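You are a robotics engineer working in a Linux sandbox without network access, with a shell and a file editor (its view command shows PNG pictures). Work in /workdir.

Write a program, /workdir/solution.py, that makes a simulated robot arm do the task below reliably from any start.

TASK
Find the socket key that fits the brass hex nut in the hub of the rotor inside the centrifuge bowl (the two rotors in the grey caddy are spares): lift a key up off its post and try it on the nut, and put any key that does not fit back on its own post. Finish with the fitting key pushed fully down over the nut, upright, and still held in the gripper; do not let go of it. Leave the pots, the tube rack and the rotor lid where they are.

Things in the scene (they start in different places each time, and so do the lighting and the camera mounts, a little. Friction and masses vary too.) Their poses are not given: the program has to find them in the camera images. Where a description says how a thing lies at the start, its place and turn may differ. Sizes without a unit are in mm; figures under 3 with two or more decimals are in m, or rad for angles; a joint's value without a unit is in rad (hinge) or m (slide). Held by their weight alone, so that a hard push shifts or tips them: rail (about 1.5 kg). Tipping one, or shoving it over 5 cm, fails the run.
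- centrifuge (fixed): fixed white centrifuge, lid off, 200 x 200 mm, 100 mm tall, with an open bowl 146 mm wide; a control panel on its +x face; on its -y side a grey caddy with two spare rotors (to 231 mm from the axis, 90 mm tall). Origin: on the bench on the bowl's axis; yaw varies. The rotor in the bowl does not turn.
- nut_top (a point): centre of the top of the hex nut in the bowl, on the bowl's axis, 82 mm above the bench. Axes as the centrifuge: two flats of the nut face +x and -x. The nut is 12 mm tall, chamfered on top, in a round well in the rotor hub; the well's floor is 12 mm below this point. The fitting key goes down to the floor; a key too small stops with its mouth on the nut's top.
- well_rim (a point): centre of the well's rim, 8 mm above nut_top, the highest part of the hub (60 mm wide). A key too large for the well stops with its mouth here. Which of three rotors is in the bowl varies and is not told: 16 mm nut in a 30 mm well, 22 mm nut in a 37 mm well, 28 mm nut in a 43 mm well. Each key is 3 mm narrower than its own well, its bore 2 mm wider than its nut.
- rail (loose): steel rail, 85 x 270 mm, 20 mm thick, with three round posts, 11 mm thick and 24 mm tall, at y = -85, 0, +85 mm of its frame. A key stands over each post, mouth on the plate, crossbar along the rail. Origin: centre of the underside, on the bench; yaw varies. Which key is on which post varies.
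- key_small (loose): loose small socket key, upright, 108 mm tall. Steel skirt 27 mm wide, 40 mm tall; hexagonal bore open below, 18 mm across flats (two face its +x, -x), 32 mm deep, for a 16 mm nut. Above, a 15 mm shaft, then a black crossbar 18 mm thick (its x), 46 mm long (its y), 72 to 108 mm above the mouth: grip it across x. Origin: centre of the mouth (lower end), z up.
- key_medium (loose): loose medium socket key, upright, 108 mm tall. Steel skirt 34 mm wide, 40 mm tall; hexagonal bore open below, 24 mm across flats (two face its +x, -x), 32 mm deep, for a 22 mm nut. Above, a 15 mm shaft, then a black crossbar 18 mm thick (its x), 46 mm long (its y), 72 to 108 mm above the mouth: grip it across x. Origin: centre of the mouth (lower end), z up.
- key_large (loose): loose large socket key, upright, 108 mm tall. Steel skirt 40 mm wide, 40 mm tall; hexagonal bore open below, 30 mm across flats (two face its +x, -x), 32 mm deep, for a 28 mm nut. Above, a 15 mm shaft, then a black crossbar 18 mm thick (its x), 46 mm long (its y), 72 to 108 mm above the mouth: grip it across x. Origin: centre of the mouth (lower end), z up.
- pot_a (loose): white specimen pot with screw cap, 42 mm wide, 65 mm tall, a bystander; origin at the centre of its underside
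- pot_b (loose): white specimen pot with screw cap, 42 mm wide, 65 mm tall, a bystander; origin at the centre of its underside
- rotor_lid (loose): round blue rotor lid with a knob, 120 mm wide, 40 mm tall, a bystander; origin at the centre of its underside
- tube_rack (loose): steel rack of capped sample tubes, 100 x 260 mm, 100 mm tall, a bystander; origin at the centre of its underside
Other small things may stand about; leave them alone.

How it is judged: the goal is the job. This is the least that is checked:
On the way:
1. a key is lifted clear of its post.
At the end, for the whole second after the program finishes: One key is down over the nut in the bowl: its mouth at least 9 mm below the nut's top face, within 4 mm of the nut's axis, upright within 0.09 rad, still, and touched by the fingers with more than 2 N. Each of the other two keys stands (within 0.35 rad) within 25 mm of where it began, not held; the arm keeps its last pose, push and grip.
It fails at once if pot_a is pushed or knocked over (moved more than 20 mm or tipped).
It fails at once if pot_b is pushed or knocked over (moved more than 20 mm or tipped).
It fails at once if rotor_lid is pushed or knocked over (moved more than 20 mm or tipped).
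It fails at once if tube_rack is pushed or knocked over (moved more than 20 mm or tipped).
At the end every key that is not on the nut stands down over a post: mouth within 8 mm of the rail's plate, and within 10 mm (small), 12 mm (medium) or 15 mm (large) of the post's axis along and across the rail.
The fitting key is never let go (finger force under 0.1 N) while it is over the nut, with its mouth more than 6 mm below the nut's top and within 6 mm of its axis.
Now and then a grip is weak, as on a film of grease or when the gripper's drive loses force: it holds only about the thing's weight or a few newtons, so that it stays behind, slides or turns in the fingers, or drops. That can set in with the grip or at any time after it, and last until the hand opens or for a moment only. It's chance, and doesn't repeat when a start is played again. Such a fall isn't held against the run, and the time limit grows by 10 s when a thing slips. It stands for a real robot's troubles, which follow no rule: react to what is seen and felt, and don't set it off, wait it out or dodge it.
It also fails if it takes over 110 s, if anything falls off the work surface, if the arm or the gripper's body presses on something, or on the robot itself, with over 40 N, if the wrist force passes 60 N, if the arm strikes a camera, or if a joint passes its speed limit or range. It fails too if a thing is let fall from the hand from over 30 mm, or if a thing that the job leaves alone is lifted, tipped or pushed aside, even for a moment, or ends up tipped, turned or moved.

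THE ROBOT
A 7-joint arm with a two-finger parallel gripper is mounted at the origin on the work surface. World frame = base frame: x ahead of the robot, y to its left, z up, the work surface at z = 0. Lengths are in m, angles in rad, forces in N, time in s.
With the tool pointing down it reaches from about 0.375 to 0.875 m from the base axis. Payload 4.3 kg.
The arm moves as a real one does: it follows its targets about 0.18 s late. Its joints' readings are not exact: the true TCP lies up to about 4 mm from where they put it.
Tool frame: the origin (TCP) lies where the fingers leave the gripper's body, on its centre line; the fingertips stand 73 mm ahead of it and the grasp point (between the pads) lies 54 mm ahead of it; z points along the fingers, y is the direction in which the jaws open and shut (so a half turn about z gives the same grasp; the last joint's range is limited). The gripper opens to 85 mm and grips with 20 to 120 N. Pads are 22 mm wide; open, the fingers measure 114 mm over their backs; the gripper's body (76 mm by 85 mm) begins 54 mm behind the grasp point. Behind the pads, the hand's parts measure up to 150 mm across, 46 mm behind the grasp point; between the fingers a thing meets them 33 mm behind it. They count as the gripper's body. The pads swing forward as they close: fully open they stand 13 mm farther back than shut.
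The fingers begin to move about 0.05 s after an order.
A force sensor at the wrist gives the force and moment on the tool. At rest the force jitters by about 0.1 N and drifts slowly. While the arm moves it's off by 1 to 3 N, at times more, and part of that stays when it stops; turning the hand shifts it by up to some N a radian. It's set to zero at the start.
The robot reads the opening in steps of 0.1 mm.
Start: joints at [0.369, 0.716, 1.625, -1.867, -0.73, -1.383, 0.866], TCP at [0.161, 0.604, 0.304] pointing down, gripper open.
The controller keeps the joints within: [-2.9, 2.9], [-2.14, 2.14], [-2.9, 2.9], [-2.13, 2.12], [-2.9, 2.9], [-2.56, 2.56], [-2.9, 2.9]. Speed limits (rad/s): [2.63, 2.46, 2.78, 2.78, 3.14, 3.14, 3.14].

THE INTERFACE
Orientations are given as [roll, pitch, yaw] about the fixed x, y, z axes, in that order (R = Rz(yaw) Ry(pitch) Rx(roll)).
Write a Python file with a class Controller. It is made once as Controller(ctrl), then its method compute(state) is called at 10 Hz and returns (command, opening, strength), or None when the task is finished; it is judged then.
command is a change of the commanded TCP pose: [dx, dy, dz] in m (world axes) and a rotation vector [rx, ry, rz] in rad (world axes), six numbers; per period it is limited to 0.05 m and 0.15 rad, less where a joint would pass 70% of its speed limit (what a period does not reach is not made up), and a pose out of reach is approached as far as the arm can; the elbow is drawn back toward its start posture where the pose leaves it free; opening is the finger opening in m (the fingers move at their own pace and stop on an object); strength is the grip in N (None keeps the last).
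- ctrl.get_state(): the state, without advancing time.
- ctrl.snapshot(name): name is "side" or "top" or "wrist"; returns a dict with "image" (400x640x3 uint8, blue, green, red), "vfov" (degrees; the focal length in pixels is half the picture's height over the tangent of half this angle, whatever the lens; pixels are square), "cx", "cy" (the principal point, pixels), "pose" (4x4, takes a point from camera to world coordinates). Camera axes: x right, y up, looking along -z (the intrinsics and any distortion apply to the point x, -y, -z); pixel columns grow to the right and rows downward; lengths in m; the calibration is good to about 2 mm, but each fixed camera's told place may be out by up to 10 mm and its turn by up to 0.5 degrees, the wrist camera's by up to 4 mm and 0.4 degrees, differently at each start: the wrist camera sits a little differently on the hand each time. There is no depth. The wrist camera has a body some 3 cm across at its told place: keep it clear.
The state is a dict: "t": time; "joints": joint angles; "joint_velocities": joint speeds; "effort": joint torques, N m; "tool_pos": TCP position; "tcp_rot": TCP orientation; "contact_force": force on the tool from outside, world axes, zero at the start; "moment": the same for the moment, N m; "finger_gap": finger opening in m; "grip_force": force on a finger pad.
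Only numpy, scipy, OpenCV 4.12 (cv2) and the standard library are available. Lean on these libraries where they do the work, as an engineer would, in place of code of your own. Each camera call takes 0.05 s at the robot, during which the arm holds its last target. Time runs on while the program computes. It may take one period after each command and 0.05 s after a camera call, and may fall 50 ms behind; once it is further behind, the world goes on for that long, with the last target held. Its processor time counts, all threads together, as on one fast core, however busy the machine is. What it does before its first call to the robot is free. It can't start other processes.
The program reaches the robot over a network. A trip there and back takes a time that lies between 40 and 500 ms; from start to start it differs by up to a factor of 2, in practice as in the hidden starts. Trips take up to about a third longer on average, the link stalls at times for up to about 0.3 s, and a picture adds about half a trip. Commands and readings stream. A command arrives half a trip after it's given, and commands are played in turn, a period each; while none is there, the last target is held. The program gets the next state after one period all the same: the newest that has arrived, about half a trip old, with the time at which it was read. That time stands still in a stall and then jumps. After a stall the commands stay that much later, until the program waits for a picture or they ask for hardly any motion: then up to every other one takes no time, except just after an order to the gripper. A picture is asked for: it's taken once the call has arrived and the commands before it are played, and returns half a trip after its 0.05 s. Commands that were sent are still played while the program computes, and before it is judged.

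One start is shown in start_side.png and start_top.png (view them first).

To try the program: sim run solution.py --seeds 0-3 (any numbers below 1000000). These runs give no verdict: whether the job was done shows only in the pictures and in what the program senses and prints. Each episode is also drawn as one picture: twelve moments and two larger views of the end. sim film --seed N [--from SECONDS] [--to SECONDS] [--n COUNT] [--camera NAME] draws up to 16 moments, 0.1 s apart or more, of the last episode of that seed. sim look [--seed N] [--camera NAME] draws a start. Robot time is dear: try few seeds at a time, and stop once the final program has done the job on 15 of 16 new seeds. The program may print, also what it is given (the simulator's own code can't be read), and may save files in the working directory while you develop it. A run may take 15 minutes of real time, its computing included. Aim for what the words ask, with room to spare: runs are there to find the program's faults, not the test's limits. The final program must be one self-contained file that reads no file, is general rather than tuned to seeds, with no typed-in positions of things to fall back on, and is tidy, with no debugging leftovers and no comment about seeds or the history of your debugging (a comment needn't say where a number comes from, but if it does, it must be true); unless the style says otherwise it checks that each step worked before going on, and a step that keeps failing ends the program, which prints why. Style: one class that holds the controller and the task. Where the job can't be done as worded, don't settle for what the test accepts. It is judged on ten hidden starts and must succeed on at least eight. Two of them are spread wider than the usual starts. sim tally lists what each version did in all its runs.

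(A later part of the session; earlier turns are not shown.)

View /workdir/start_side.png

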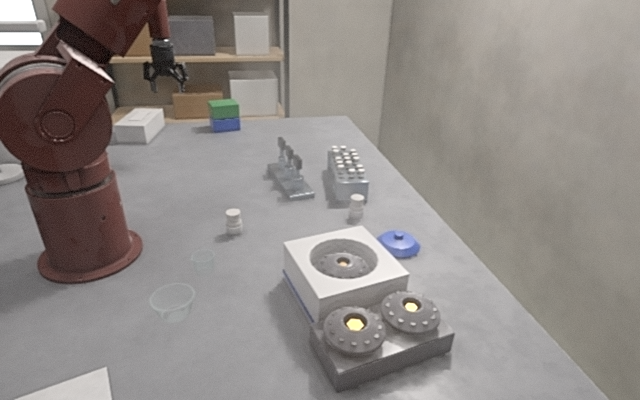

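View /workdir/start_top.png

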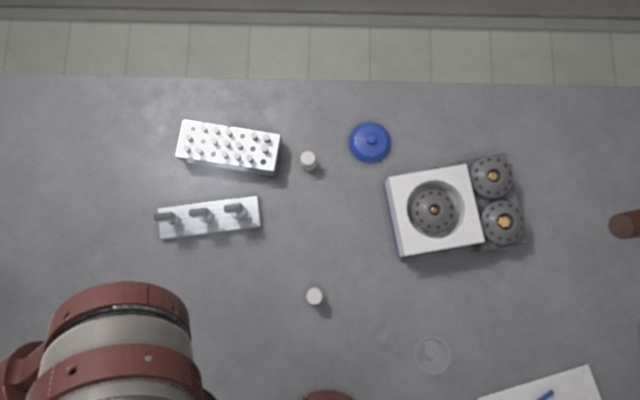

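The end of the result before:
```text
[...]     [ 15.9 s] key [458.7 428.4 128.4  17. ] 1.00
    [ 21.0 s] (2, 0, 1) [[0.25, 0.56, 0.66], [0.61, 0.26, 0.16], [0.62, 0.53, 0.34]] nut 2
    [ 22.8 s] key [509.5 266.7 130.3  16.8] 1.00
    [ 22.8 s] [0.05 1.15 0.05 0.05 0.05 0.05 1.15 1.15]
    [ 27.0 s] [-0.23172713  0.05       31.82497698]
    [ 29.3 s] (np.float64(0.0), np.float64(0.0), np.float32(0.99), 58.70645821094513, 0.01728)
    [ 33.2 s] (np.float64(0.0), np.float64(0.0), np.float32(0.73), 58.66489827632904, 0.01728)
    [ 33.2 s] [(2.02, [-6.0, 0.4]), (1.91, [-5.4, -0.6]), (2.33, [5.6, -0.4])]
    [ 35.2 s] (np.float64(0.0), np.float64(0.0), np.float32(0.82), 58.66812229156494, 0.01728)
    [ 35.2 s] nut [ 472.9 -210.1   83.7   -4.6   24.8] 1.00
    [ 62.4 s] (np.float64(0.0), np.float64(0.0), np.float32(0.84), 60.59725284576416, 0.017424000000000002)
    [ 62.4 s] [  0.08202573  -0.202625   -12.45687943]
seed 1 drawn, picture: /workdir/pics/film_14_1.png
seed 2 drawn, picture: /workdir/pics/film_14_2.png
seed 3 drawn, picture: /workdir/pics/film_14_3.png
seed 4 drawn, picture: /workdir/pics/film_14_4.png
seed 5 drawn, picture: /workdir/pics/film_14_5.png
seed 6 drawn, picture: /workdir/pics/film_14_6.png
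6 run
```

```bash
cd /workdir; cat > z.py <<'E'
import pickle,glob,cv2,numpy as np
np.set_printoptions(precision=2,suppress=True,linewidth=160)
rows=[]
for f in sorted(glob.glob('d/r_*')):
    V,L=pickle.load(open(f,'rb')); print(f,len(V))
    V=(V+V[-1:])[11:16]
    rows.append(np.hstack([cv2.resize(v['image'][110:300,200:380],None,fx=1.7,fy=1.7,interpolation=cv2.INTER_CUBIC) for v in V]))
    if '0825' in f or '3455' in f or '6895' in f:
      z=[l for l in L if l[0]['t']>38][0][0]['contact_force']
      for i,(s,p,o) in enumerate(L):
        if s['t']>31 and (np.linalg.norm(s['contact_force']-z)>3 or i%20==0): print(round(s['t'],2),p*1e3,(s['tool_pos']-p)*1e3,s['contact_force']-z,round(s['grip_force'],1))
cv2.imwrite('m.png',np.vstack(rows))
E
python3 z.py
```

View /workdir/m.png

```text
d/r_1799222389130773455.pk 16
33.27 [558.54 -88.79 246.33] [ -6.94 -24.62   6.88] [-0.17 -0.17  0.21] 58.9
35.26 [561.84 -75.07 229.74] [0.11 0.43 1.08] [0.1  0.29 0.17] 58.9
37.27 [561.84 -75.07 226.54] [-0.24  0.1   1.02] [-0.18  0.17  0.08] 58.9
39.25 [561.84 -75.07 223.66] [-0.07  0.01  1.35] [-0.    0.22  0.05] 58.9
41.25 [561.84 -75.07 220.46] [ 0.13 -0.06  1.46] [0.08 0.11 0.32] 58.9
43.24 [561.84 -75.07 217.26] [ 0.2  -0.02  1.49] [0.06 0.03 0.15] 58.9
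45.27 [561.84 -75.07 214.06] [-0.17  0.    1.16] [-0.14  0.21  0.2 ] 58.9
47.26 [561.84 -75.07 210.86] [ 0.23 -0.04  1.37] [ 0.13 -0.53  0.26] 58.9
47.76 [561.85 -75.08 210.06] [-0.12  0.03  1.04] [ 2.47 -2.4   0.81] 58.9
47.87 [561.86 -75.09 209.9 ] [-0.16  0.05  0.96] [ 2.53 -2.5   0.96] 58.9
47.97 [561.87 -75.1  209.74] [-0.17  0.04  0.93] [ 2.82 -3.07  1.1 ] 58.9
48.04 [561.88 -75.12 209.58] [-0.2   0.05  1.03] [ 2.34 -2.69  1.01] 58.9
49.27 [561.88 -75.13 207.66] [ 0.24 -0.11  1.63] [-0.04  0.24  0.07] 58.8
50.05 [561.9  -75.13 206.38] [-0.19 -0.    1.26] [ 2.66 -1.64  0.8 ] 58.9
51.27 [561.9  -75.13 204.46] [ 0.15 -0.06  1.58] [0.18 0.21 0.05] 58.8
52.57 [561.91 -75.16 202.38] [-0.19  0.09  0.97] [ 2.48 -3.08  0.95] 59.0
52.67 [561.91 -75.18 202.22] [-0.16  0.12  0.98] [ 2.67 -3.25  2.62] 59.1
52.77 [561.91 -75.18 202.86] [-0.15  0.18  0.22] [ 2.32 -4.64 19.67] 61.3
52.83 [561.91 -75.18 202.86] [-0.1   0.18  0.18] [ 1.02 -4.34 26.15] 62.5
52.96 [561.91 -75.18 202.86] [-0.05  0.23  0.11] [-1.33 -4.26 41.37] 64.7
53.07 [561.91 -75.18 202.86] [0.07 0.3  0.07] [-2.89 -4.05 51.79] 66.2
53.17 [561.91 -75.18 202.86] [0.11 0.33 0.06] [-3.72 -3.97 59.32] 67.2
53.27 [561.91 -75.18 202.86] [0.07 0.28 0.09] [-3.33 -3.64 45.19] 65.6
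53.36 [561.91 -75.18 202.86] [0.06 0.31 0.13] [-3.3  -3.56 36.06] 64.2
53.45 [561.91 -75.18 202.86] [0.07 0.27 0.14] [-3.12 -3.28 36.03] 64.2
53.57 [561.91 -75.18 202.9 ] [0.06 0.29 0.08] [-3.18 -3.52 36.13] 64.2
53.65 [561.91 -75.18 202.95] [0.08 0.31 0.04] [-3.19 -3.3  36.03] 64.2
53.76 [561.91 -75.18 203.  ] [ 0.06  0.28 -0.02] [-3.26 -3.49 36.13] 64.2
53.86 [561.91 -75.18 203.05] [ 0.07  0.25 -0.05] [-3.1  -3.36 36.16] 64.2
53.97 [561.91 -75.18 203.1 ] [ 0.06  0.28 -0.11] [-3.28 -3.32 36.13] 64.2
54.05 [561.91 -75.18 203.14] [ 0.08  0.3  -0.15] [-3.22 -3.38 35.96] 64.2
54.16 [561.91 -75.18 203.19] [ 0.07  0.3  -0.22] [-3.25 -3.47 35.87] 64.2
54.26 [561.91 -75.18 203.24] [ 0.1   0.28 -0.24] [-3.16 -3.36 35.96] 64.2
54.37 [561.91 -75.18 203.29] [ 0.07  0.31 -0.29] [-3.26 -3.42 36.01] 64.2
54.47 [561.91 -75.18 203.34] [ 0.09  0.32 -0.34] [-3.25 -3.44 36.06] 64.2
54.57 [561.91 -75.18 203.38] [ 0.07  0.26 -0.4 ] [-3.13 -3.42 35.99] 64.2
54.65 [561.91 -75.18 203.43] [ 0.05  0.28 -0.41] [-2.94 -3.13 27.87] 63.0
54.76 [561.91 -75.18 203.48] [ 0.05  0.24 -0.44] [-2.61 -2.83 23.44] 62.4
54.85 [561.91 -75.18 203.52] [ 0.06  0.28 -0.48] [-2.73 -2.84 23.41] 62.4
54.95 [561.91 -75.18 203.57] [ 0.05  0.28 -0.53] [-2.71 -2.78 23.62] 62.4
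55.07 [561.91 -75.18 203.62] [ 0.04  0.25 -0.58] [-2.79 -2.95 23.51] 62.4
55.17 [561.91 -75.18 203.66] [ 0.08  0.26 -0.6 ] [-2.49 -2.83 23.36] 62.3
55.26 [561.91 -75.18 203.71] [ 0.06  0.25 -0.68] [-2.47 -3.01 23.51] 62.3
55.36 [561.91 -75.18 203.76] [ 0.06  0.25 -0.72] [-2.6  -2.75 23.36] 62.3
55.47 [561.91 -75.18 203.79] [ 0.08  0.27 -0.71] [-2.56 -2.67 18.88] 61.8
55.57 [561.91 -75.18 203.8 ] [ 0.05  0.21 -0.7 ] [-1.84 -2.09 11.34] 60.7
55.67 [561.91 -75.18 203.81] [ 0.07  0.23 -0.7 ] [-1.88 -2.17 11.16] 60.6
55.73 [561.91 -75.18 203.82] [ 0.06  0.21 -0.71] [-1.65 -2.11 11.11] 60.6
55.85 [561.91 -75.18 203.83] [ 0.04  0.23 -0.74] [-1.66 -2.04 11.18] 60.6
55.96 [561.91 -75.18 203.84] [ 0.07  0.23 -0.72] [-1.74 -2.18 11.23] 60.6
56.06 [561.91 -75.18 203.85] [ 0.08  0.23 -0.75] [-1.65 -2.16 11.25] 60.6
56.16 [561.91 -75.18 203.85] [ 0.07  0.22 -0.73] [-1.8  -2.24 11.26] 60.6
56.27 [561.91 -75.18 203.85] [ 0.08  0.23 -0.74] [-1.64 -2.28 11.34] 60.6
56.3 [561.91 -75.18 203.85] [ 0.05  0.23 -0.75] [-1.75 -2.07 11.15] 60.6
56.3 [561.91 -75.18 203.85] [ 0.05  0.23 -0.75] [-1.75 -2.07 11.15] 60.6
56.55 [561.91 -75.18 203.85] [ 0.09  0.27 -0.73] [-1.45 -2.13 11.21] 60.5
56.67 [561.91 -75.18 203.85] [ 0.07  0.25 -0.74] [-1.64 -2.2  11.29] 60.5
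d/r_1799222389130916895.pk 16
31.18 [ 512.21 -229.92  287.73] [42.13 88.77 -0.62] [ 0.03  0.22 -0.46] 60.8
33.76 [ 413.31 -320.45  254.91] [56.42 46.07  5.15] [-0.4  -0.74 -0.87] 60.9
36.36 [ 424.17 -281.31  232.41] [-0.79  0.16  0.72] [-0.07 -0.08 -0.22] 60.9
38.35 [ 424.17 -281.31  229.69] [-0.07  0.07  1.19] [-0.01  0.03 -0.07] 60.9
40.34 [ 424.17 -281.31  226.49] [ 0.39 -0.19  1.46] [-0.06 -0.   -0.29] 60.9
42.35 [ 424.17 -281.31  223.29] [ 0.11 -0.03  1.49] [-0.01 -0.07 -0.07] 60.9
44.32 [ 424.17 -281.31  220.25] [-0.23  0.15  1.12] [-0.06  0.06 -0.12] 60.9
46.33 [ 424.17 -281.31  217.05] [-0.04 -0.    1.26] [-0.04 -0.04 -0.32] 60.9
48.35 [ 424.17 -281.31  213.85] [ 0.   -0.    1.23] [ 0.14 -0.02 -0.16] 60.9
50.34 [ 424.17 -281.31  210.65] [ 0.43 -0.22  1.48] [-0.13 -0.11 -0.01] 60.9
52.35 [ 424.17 -281.31  207.45] [ 0.09 -0.1   1.5 ] [-0.01  0.19 -0.2 ] 60.9
54.15 [ 424.17 -281.31  205.37] [-0.51  0.21  0.46] [-0.62 -1.85  7.62] 61.9
54.25 [ 424.17 -281.31  205.37] [-0.52  0.13  0.42] [-1.5  -0.54 13.21] 62.5
54.35 [ 424.17 -281.31  205.37] [-0.55  0.1   0.37] [-2.44 -0.69 19.56] 63.3
54.45 [ 424.17 -281.31  205.37] [-0.53  0.06  0.35] [-3.19  0.33 25.73] 64.2
54.55 [ 424.17 -281.31  205.37] [-0.54  0.02  0.3 ] [-3.64  0.87 30.89] 64.9
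54.64 [ 424.17 -281.31  205.37] [-0.53  0.02  0.3 ] [-3.51  0.74 30.98] 65.0
54.76 [ 424.17 -281.31  205.37] [-0.54  0.04  0.28] [-3.51  0.72 31.08] 65.0
54.85 [ 424.17 -281.31  205.37] [-0.52  0.07  0.31] [-3.43  0.77 30.98] 65.0
54.94 [ 424.17 -281.31  205.42] [-0.55  0.02  0.25] [-3.45  0.65 30.97] 65.0
55.04 [ 424.17 -281.31  205.47] [-0.52  0.04  0.21] [-3.45  0.84 30.87] 65.0
55.15 [ 424.17 -281.31  205.51] [-0.56 -0.    0.16] [-3.56  0.63 31.  ] 65.0
55.22 [ 424.17 -281.31  205.56] [-0.55  0.01  0.1 ] [-3.6   0.63 30.89] 65.0
55.34 [ 424.17 -281.31  205.61] [-0.54  0.03  0.08] [-3.58  0.62 31.1 ] 65.0
55.42 [ 424.17 -281.31  205.66] [-0.56 -0.    0.02] [-3.5   0.69 31.07] 65.0
55.52 [ 424.17 -281.31  205.71] [-0.54  0.04 -0.01] [-3.56  0.67 30.99] 65.0
55.65 [ 424.17 -281.31  205.75] [-0.49  0.01 -0.04] [-3.44  0.72 31.14] 65.0
55.73 [ 424.17 -281.31  205.8 ] [-0.55  0.   -0.1 ] [-3.63  0.71 31.03] 65.0
55.83 [ 424.17 -281.31  205.85] [-0.53  0.05 -0.16] [-3.24  0.63 30.79] 65.1
55.93 [ 424.17 -281.31  205.9 ] [-0.54  0.04 -0.22] [-3.33  0.54 30.87] 65.1
56.06 [ 424.17 -281.31  205.95] [-0.52  0.03 -0.25] [-3.36  0.5  30.86] 65.1
56.15 [ 424.17 -281.31  205.99] [-0.58  0.01 -0.32] [-3.29  0.57 30.76] 65.1
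56.25 [ 424.17 -281.31  206.04] [-0.52  0.02 -0.33] [-3.17  0.61 30.7 ] 65.1
56.35 [ 424.17 -281.31  206.09] [-0.57 -0.01 -0.42] [-2.98  0.41 30.37] 65.1
56.46 [ 424.17 -281.31  206.14] [-0.52  0.04 -0.46] [-2.97  0.55 30.54] 65.1
56.55 [ 424.17 -281.31  206.19] [-0.53 -0.01 -0.5 ] [-2.92  0.48 30.61] 65.1
56.62 [ 424.17 -281.31  206.23] [-0.54  0.03 -0.56] [-3.03  0.57 30.76] 65.1
56.74 [ 424.17 -281.31  206.28] [-0.56 -0.   -0.6 ] [-3.2   0.55 30.48] 65.1
56.86 [ 424.17 -281.31  206.33] [-0.55  0.02 -0.65] [-2.93  0.52 30.46] 65.1
56.95 [ 424.17 -281.31  206.38] [-0.55  0.04 -0.71] [-2.77  0.52 30.38] 65.1
57.05 [ 424.17 -281.31  206.43] [-0.52  0.02 -0.74] [-2.76  0.46 30.5 ] 65.1
57.12 [ 424.17 -281.31  206.47] [-0.57  0.01 -0.8 ] [-2.86  0.37 30.37] 65.1
57.23 [ 424.17 -281.31  206.52] [-0.54  0.02 -0.83] [-2.91  0.52 30.41] 65.1
57.35 [ 424.17 -281.31  206.57] [-0.55  0.06 -0.9 ] [-2.68  0.52 30.47] 65.1
57.45 [ 424.17 -281.31  206.62] [-0.55  0.01 -0.93] [-2.97  0.56 30.42] 65.1
57.56 [ 424.17 -281.31  206.67] [-0.55  0.01 -0.98] [-2.9   0.39 30.44] 65.1
57.64 [ 424.17 -281.31  206.71] [-0.55  0.02 -1.02] [-2.94  0.45 30.46] 65.1
57.75 [ 424.17 -281.31  206.76] [-0.48  0.05 -1.07] [-2.9   0.47 30.33] 65.1
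57.86 [ 424.17 -281.31  206.81] [-0.5   0.01 -1.12] [-2.91  0.47 30.46] 65.1
57.95 [ 424.17 -281.31  206.86] [-0.56  0.06 -1.21] [-2.76  0.27 30.22] 65.1
58.05 [ 424.17 -281.31  206.91] [-0.53  0.04 -1.22] [-2.8   0.41 30.41] 65.1
58.16 [ 424.17 -281.31  206.95] [-0.53 -0.01 -1.26] [-2.75  0.29 30.25] 65.1
58.25 [ 424.17 -281.31  207.  ] [-0.53  0.03 -1.31] [-2.75  0.36 30.14] 65.1
58.34 [ 424.17 -281.31  207.05] [-0.52  0.02 -1.35] [-2.79  0.18 30.28] 65.1
58.45 [ 424.17 -281.31  207.1 ] [-0.52  0.05 -1.42] [-2.8   0.35 30.25] 65.1
58.55 [ 424.17 -281.31  207.15] [-0.57  0.03 -1.5 ] [-2.72  0.3  30.12] 65.1
58.65 [ 424.17 -281.31  207.19] [-0.54  0.04 -1.5 ] [-2.76  0.24 30.19] 65.1
58.75 [ 424.17 -281.31  207.24] [-0.53  0.02 -1.57] [-2.68  0.2  30.21] 65.1
58.84 [ 424.17 -281.31  207.29] [-0.54  0.03 -1.61] [-2.65  0.27 30.14] 65.1
58.95 [ 424.17 -281.31  207.34] [-0.51  0.03 -1.66] [-2.68  0.47 30.1 ] 65.1
59.04 [ 424.17 -281.31  207.39] [-0.54  0.03 -1.71] [-2.75  0.17 30.16] 65.1
59.12 [ 424.17 -281.31  207.43] [-0.52  0.04 -1.79] [-2.57  0.33 29.97] 65.1
59.23 [ 424.17 -281.31  207.48] [-0.54  0.03 -1.8 ] [-2.62  0.2  29.95] 65.1
59.34 [ 424.17 -281.31  207.53] [-0.56  0.01 -1.85] [-2.64  0.44 29.87] 65.1
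59.44 [ 424.17 -281.31  207.58] [-0.56  0.02 -1.89] [-2.64  0.3  29.93] 65.1
59.52 [ 424.17 -281.31  207.63] [-0.54 -0.   -1.94] [-2.47  0.23 29.85] 65.1
59.62 [ 424.17 -281.31  207.67] [-0.52  0.02 -1.97] [-2.44  0.12 30.04] 65.1
59.75 [ 424.17 -281.31  207.72] [-0.54  0.02 -2.03] [-2.51  0.16 29.82] 65.1
59.85 [ 424.17 -281.31  207.77] [-0.53  0.02 -2.09] [-2.48  0.06 29.82] 65.1
59.95 [ 424.17 -281.31  207.82] [-0.52  0.04 -2.15] [-2.45  0.22 29.74] 65.1
60.06 [ 424.17 -281.31  207.87] [-0.53  0.01 -2.17] [-2.45  0.19 29.81] 65.1
60.15 [ 424.17 -281.31  207.91] [-0.52  0.02 -2.22] [-2.61  0.11 29.88] 65.0
60.25 [ 424.17 -281.31  207.96] [-0.54  0.02 -2.29] [-2.2   0.18 29.79] 65.0
60.35 [ 424.17 -281.31  208.01] [-0.54  0.03 -2.32] [-2.21  0.31 27.19] 64.8
60.45 [ 424.17 -281.31  208.04] [-0.56  0.01 -2.33] [-1.08  0.81 18.21] 63.6
60.55 [ 424.17 -281.31  208.07] [-0.52  0.06 -2.35] [-1.16  0.74 18.18] 63.6
60.66 [ 424.17 -281.31  208.11] [-0.52  0.03 -2.36] [-1.4   0.62 18.07] 63.6
60.74 [ 424.17 -281.31  208.15] [-0.51  0.11 -2.41] [-0.96 -1.22 21.32] 63.8
60.85 [ 424.17 -281.31  208.19] [-0.55  0.11 -2.47] [-0.88 -1.29 21.65] 63.9
60.96 [ 424.17 -281.31  208.21] [-0.51  0.13 -2.45] [-0.49 -0.85 15.47] 63.3
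61.05 [ 424.17 -281.31  208.22] [-0.53  0.1  -2.42] [ 0.04 -0.38 10.75] 62.6
61.14 [ 424.17 -281.31  208.23] [-0.54  0.12 -2.44] [ 0.21 -0.37 10.87] 62.6
61.25 [ 424.17 -281.31  208.24] [-0.54  0.12 -2.48] [ 0.16 -0.42 10.87] 62.6
61.35 [ 424.17 -281.31  208.25] [-0.51  0.09 -2.44] [ 0.29 -0.67 11.12] 62.5
61.44 [ 424.17 -281.31  208.27] [-0.56  0.2  -2.5 ] [ 0.34 -2.44 14.33] 62.8
61.56 [ 424.17 -281.31  208.27] [-0.51  0.21 -2.49] [ 0.12 -2.29 14.42] 62.8
61.65 [ 424.17 -281.31  208.27] [-0.55  0.18 -2.49] [ 0.25 -2.43 14.43] 62.8
61.75 [ 424.17 -281.31  208.27] [-0.55  0.22 -2.51] [ 0.31 -2.39 14.29] 62.8
61.82 [ 424.17 -281.31  208.27] [-0.52  0.21 -2.5 ] [ 0.2  -2.39 14.45] 62.8
61.92 [ 424.17 -281.31  208.27] [-0.55  0.2  -2.5 ] [ 0.16 -2.32 14.32] 62.8
62.05 [ 424.17 -281.31  208.27] [-0.55  0.2  -2.5 ] [ 0.19 -2.35 14.37] 62.8
d/r_1799222389131013225.pk 16
d/r_1799222458421508255.pk 16
31.47 [569.85 -42.09 263.8 ] [-0.78 -1.09  4.15] [ 0.19 -0.37 -0.8 ] 58.4
34.62 [ 487.78 -101.11  241.46] [ -3.36 -34.73   9.43] [ 0.35 -0.4   0.21] 58.5
36.62 [ 487.78 -101.11  229.79] [ 1.37  1.66 -1.15] [-0.38  0.01  0.4 ] 58.5
38.62 [ 487.78 -101.11  227.39] [-0.03  0.04  1.24] [ 0.17 -0.14  0.22] 58.5
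40.62 [ 487.78 -101.11  224.19] [-0.25 -0.1   0.77] [-0.11  0.04  0.25] 58.5
42.62 [ 487.78 -101.11  220.99] [ 0.01 -0.03  0.81] [-0.15  0.19  0.31] 58.5
44.61 [ 487.78 -101.11  217.79] [ 0.02 -0.02  0.82] [0.1  0.02 0.37] 58.5
46.61 [ 487.78 -101.11  214.59] [ 0.35 -0.04  1.09] [0.02 0.1  0.19] 58.5
48.62 [ 487.78 -101.11  211.39] [0.02 0.05 1.05] [-0.27  0.11  0.32] 58.5
49.19 [ 487.81 -101.11  210.43] [-0.31  0.14  0.93] [ 3.03 -0.33  0.74] 58.7
49.27 [ 487.82 -101.11  210.27] [-0.37  0.12  0.95] [ 3.33 -0.38  0.87] 58.7
49.4 [ 487.84 -101.11  210.11] [-0.42  0.    0.95] [ 3.33 -0.23  0.79] 58.7
49.5 [ 487.86 -101.11  209.95] [-0.39  0.    0.93] [ 3.52 -0.7   0.93] 58.7
49.62 [ 487.88 -101.11  209.79] [-0.47  0.04  0.85] [ 3.67 -0.52  0.72] 58.7
49.7 [ 487.91 -101.11  209.63] [-0.48  0.1   0.91] [ 4.07 -0.62  0.83] 58.8
49.81 [ 487.93 -101.11  209.47] [-0.46  0.08  0.9 ] [ 3.5  -0.53  1.11] 58.7
49.91 [ 487.95 -101.11  209.31] [-0.47  0.01  0.88] [ 3.28 -0.36  0.75] 58.8
50.02 [ 487.96 -101.11  209.15] [-0.47 -0.    0.85] [ 3.17 -0.51  0.96] 58.8
50.11 [ 487.98 -101.11  208.99] [-0.46 -0.02  0.87] [ 2.94 -0.36  0.85] 58.8
50.62 [ 488.   -101.11  208.19] [-0.29 -0.01  0.86] [ 1.2  -0.05  0.75] 58.7
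52.58 [ 488.   -101.11  204.99] [0.05 0.01 0.94] [-0.43  0.18  0.04] 58.7
54.32 [ 488.   -101.11  203.39] [ 0.04 -0.05 -0.08] [-0.95  0.36 13.96] 60.6
54.42 [ 488.   -101.11  203.39] [ 0.03 -0.08 -0.08] [-1.12  0.51 17.31] 61.1
54.52 [ 488.   -101.11  203.39] [ 0.06 -0.06 -0.07] [-1.57  0.57 18.75] 61.3
54.6 [ 488.   -101.11  203.39] [ 0.09 -0.09 -0.1 ] [-2.08  0.62 23.12] 61.9
54.71 [ 488.   -101.11  203.39] [ 0.08 -0.1  -0.15] [-2.58  1.46 29.96] 62.9
54.83 [ 488.   -101.11  203.39] [ 0.1  -0.08 -0.16] [-2.59  1.51 31.22] 63.0
54.84 [ 488.   -101.11  203.39] [ 0.08 -0.11 -0.16] [-2.59  1.38 31.33] 63.0
55.0 [ 488.   -101.11  203.39] [ 0.11 -0.08 -0.15] [-2.45  1.36 31.2 ] 63.0
55.12 [ 488.   -101.11  203.44] [ 0.07 -0.11 -0.21] [-2.41  1.58 31.08] 63.0
55.23 [ 488.   -101.11  203.49] [ 0.09 -0.1  -0.25] [-2.44  1.41 31.35] 63.0
55.33 [ 488.   -101.11  203.54] [ 0.1  -0.09 -0.29] [-2.46  1.3  31.32] 63.0
55.42 [ 488.   -101.11  203.59] [ 0.09 -0.13 -0.36] [-2.39  1.44 31.24] 63.0
55.48 [ 488.   -101.11  203.63] [ 0.04 -0.13 -0.41] [-2.38  1.4  31.09] 63.0
55.62 [ 488.   -101.11  203.68] [ 0.11 -0.1  -0.43] [-2.56  1.42 31.1 ] 63.0
55.72 [ 488.   -101.11  203.73] [ 0.09 -0.11 -0.5 ] [-2.45  1.44 31.38] 63.0
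55.82 [ 488.   -101.11  203.78] [ 0.1  -0.08 -0.53] [-2.6   1.28 31.26] 63.0
55.92 [ 488.   -101.11  203.83] [ 0.06 -0.08 -0.6 ] [-2.38  1.4  31.24] 63.0
56.01 [ 488.   -101.11  203.87] [ 0.1  -0.12 -0.62] [-2.56  1.5  31.29] 63.0
56.08 [ 488.   -101.11  203.92] [ 0.11 -0.1  -0.67] [-2.54  1.29 31.18] 63.0
56.22 [ 488.   -101.11  203.97] [ 0.09 -0.1  -0.72] [-2.58  1.34 31.27] 63.0
56.32 [ 488.   -101.11  204.02] [ 0.11 -0.1  -0.77] [-2.61  1.54 31.26] 63.0
56.42 [ 488.   -101.11  204.07] [ 0.08 -0.09 -0.82] [-2.49  1.44 31.17] 63.0
56.52 [ 488.   -101.11  204.11] [ 0.07 -0.1  -0.87] [-2.67  1.35 31.23] 63.0
56.62 [ 488.   -101.11  204.16] [ 0.09 -0.1  -0.93] [-2.65  1.44 31.29] 63.0
56.71 [ 488.   -101.11  204.21] [ 0.07 -0.11 -0.98] [-2.59  1.45 31.23] 63.0
56.8 [ 488.   -101.11  204.26] [ 0.12 -0.07 -1.01] [-2.53  1.44 31.27] 63.0
56.91 [ 488.   -101.11  204.31] [ 0.09 -0.11 -1.06] [-2.52  1.26 31.24] 63.0
57.02 [ 488.   -101.11  204.35] [ 0.07 -0.13 -1.11] [-2.61  1.59 31.25] 63.0
57.12 [ 488.   -101.11  204.4 ] [ 0.07 -0.09 -1.16] [-2.61  1.48 31.48] 63.0
57.22 [ 488.   -101.11  204.45] [ 0.08 -0.12 -1.2 ] [-2.55  1.41 31.23] 63.0
57.3 [ 488.   -101.11  204.5 ] [ 0.08 -0.12 -1.24] [-2.59  1.35 31.34] 63.0
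57.42 [ 488.   -101.11  204.55] [ 0.08 -0.13 -1.31] [-2.49  1.47 31.14] 63.0
57.52 [ 488.   -101.11  204.59] [ 0.09 -0.12 -1.35] [-2.55  1.45 31.26] 63.0
57.62 [ 488.   -101.11  204.64] [ 0.1  -0.11 -1.41] [-2.45  1.46 31.32] 63.0
57.73 [ 488.   -101.11  204.69] [ 0.1  -0.08 -1.43] [-2.42  1.42 31.36] 63.0
57.82 [ 488.   -101.11  204.74] [ 0.09 -0.08 -1.5 ] [-2.47  1.52 31.29] 63.0
57.92 [ 488.   -101.11  204.79] [ 0.1  -0.12 -1.54] [-2.57  1.35 31.33] 63.0
58.02 [ 488.   -101.11  204.83] [ 0.09 -0.11 -1.59] [-2.47  1.42 31.43] 63.0
58.1 [ 488.   -101.11  204.88] [ 0.06 -0.11 -1.66] [-2.35  1.4  31.33] 63.0
58.22 [ 488.   -101.11  204.93] [ 0.09 -0.11 -1.7 ] [-2.55  1.41 31.32] 63.0
58.3 [ 488.   -101.11  204.98] [ 0.1  -0.11 -1.72] [-2.57  1.3  31.32] 63.0
58.42 [ 488.   -101.11  205.03] [ 0.09 -0.12 -1.78] [-2.51  1.41 31.34] 63.0
58.51 [ 488.   -101.11  205.07] [ 0.08 -0.07 -1.83] [-2.55  1.29 31.28] 63.0
58.61 [ 488.   -101.11  205.12] [ 0.1  -0.09 -1.87] [-2.6   1.42 31.55] 63.0
58.71 [ 488.   -101.11  205.17] [ 0.11 -0.12 -1.94] [-2.61  1.39 31.25] 63.0
58.83 [ 488.   -101.11  205.22] [ 0.1  -0.14 -1.96] [-2.61  1.31 31.47] 63.0
58.91 [ 488.   -101.11  205.27] [ 0.08 -0.11 -2.02] [-2.58  1.61 31.35] 63.0
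59.02 [ 488.   -101.11  205.31] [ 0.08 -0.11 -2.07] [-2.48  1.35 31.36] 63.0
59.12 [ 488.   -101.11  205.36] [ 0.07 -0.1  -2.13] [-2.58  1.5  31.4 ] 63.0
59.21 [ 488.   -101.11  205.41] [ 0.11 -0.11 -2.15] [-2.5   1.27 31.5 ] 63.0
59.33 [ 488.   -101.11  205.46] [ 0.09 -0.13 -2.21] [-2.63  1.34 31.37] 63.0
59.42 [ 488.   -101.11  205.51] [ 0.1  -0.12 -2.24] [-2.53  1.42 31.35] 63.0
59.52 [ 488.   -101.11  205.55] [ 0.09 -0.1  -2.32] [-2.42  1.4  31.28] 63.0
59.61 [ 488.   -101.11  205.6 ] [ 0.12 -0.12 -2.33] [-2.52  1.51 31.45] 63.0
59.72 [ 488.   -101.11  205.65] [ 0.09 -0.1  -2.41] [-2.35  1.42 31.34] 63.0
59.82 [ 488.   -101.11  205.7 ] [ 0.08 -0.13 -2.47] [-2.57  1.26 31.5 ] 63.0
59.92 [ 488.   -101.11  205.75] [ 0.08 -0.06 -2.52] [-2.38  1.46 31.45] 63.0
60.02 [ 488.   -101.11  205.79] [ 0.08 -0.09 -2.57] [-2.69  1.34 31.45] 63.0
60.12 [ 488.   -101.11  205.84] [ 0.1  -0.06 -2.61] [-2.58  1.4  31.44] 63.0
60.23 [ 488.   -101.11  205.89] [ 0.08 -0.1  -2.64] [-2.24  1.26 31.4 ] 63.0
60.33 [ 488.   -101.11  205.93] [ 0.05 -0.14 -2.66] [-2.22  1.56 21.54] 61.9
60.39 [ 488.   -101.11  205.96] [ 0.09 -0.09 -2.68] [-2.26  1.55 19.24] 61.6
60.5 [ 488.   -101.11  206.  ] [ 0.09 -0.11 -2.7 ] [-2.25  1.65 19.31] 61.6
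60.62 [ 488.   -101.11  206.03] [ 0.1  -0.12 -2.7 ] [-2.26  1.57 19.38] 61.6
60.72 [ 488.   -101.11  206.06] [ 0.08 -0.12 -2.76] [-2.07  1.4  19.27] 61.5
60.83 [ 488.   -101.11  206.1 ] [ 0.09 -0.11 -2.8 ] [-2.09  1.48 19.11] 61.5
60.92 [ 488.   -101.11  206.13] [ 0.08 -0.13 -2.83] [-1.92  1.37 19.16] 61.5
61.02 [ 488.   -101.11  206.16] [ 0.11 -0.1  -2.86] [-2.16  1.5  19.25] 61.5
61.12 [ 488.   -101.11  206.2 ] [ 0.08 -0.11 -2.92] [-2.01  1.5  19.18] 61.5
61.22 [ 488.   -101.11  206.21] [ 0.09 -0.1  -2.87] [-1.53  1.33 11.03] 60.2
61.32 [ 488.   -101.11  206.21] [ 0.05 -0.04 -2.84] [-0.66  0.17  9.96] 60.0
61.41 [ 488.   -101.11  206.22] [ 0.03 -0.   -2.88] [-0.65  0.34  9.43] 60.0
61.52 [ 488.   -101.11  206.22] [ 0.06 -0.   -2.85] [-0.8   0.25  8.57] 59.9
61.62 [ 488.   -101.11  206.22] [ 0.08 -0.01 -2.83] [-0.76  0.46  7.42] 59.8
61.71 [ 488.   -101.11  206.21] [ 0.06 -0.02 -2.82] [-0.98  0.38  7.17] 59.7
61.88 [ 488.   -101.11  206.21] [-0.57  0.24 -2.57] [ 7.32 -1.36 -0.9 ] 59.0
62.02 [ 488.   -101.11  206.21] [-0.53  0.16 -1.87] [ 3.95 -0.44 -0.19] 58.9
62.08 [ 488.   -101.11  206.21] [-0.65  0.19 -1.71] [ 6.63 -1.07 -1.06] 58.9
62.2 [ 488.   -101.11  206.21] [-0.6   0.47 -1.62] [ 5.17 -1.76 -0.26] 59.1
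62.31 [ 488.   -101.11  206.21] [-0.56  0.52 -1.61] [ 5.82 -1.88 -0.39] 59.1
d/r_1799222463440132956.pk 16
```

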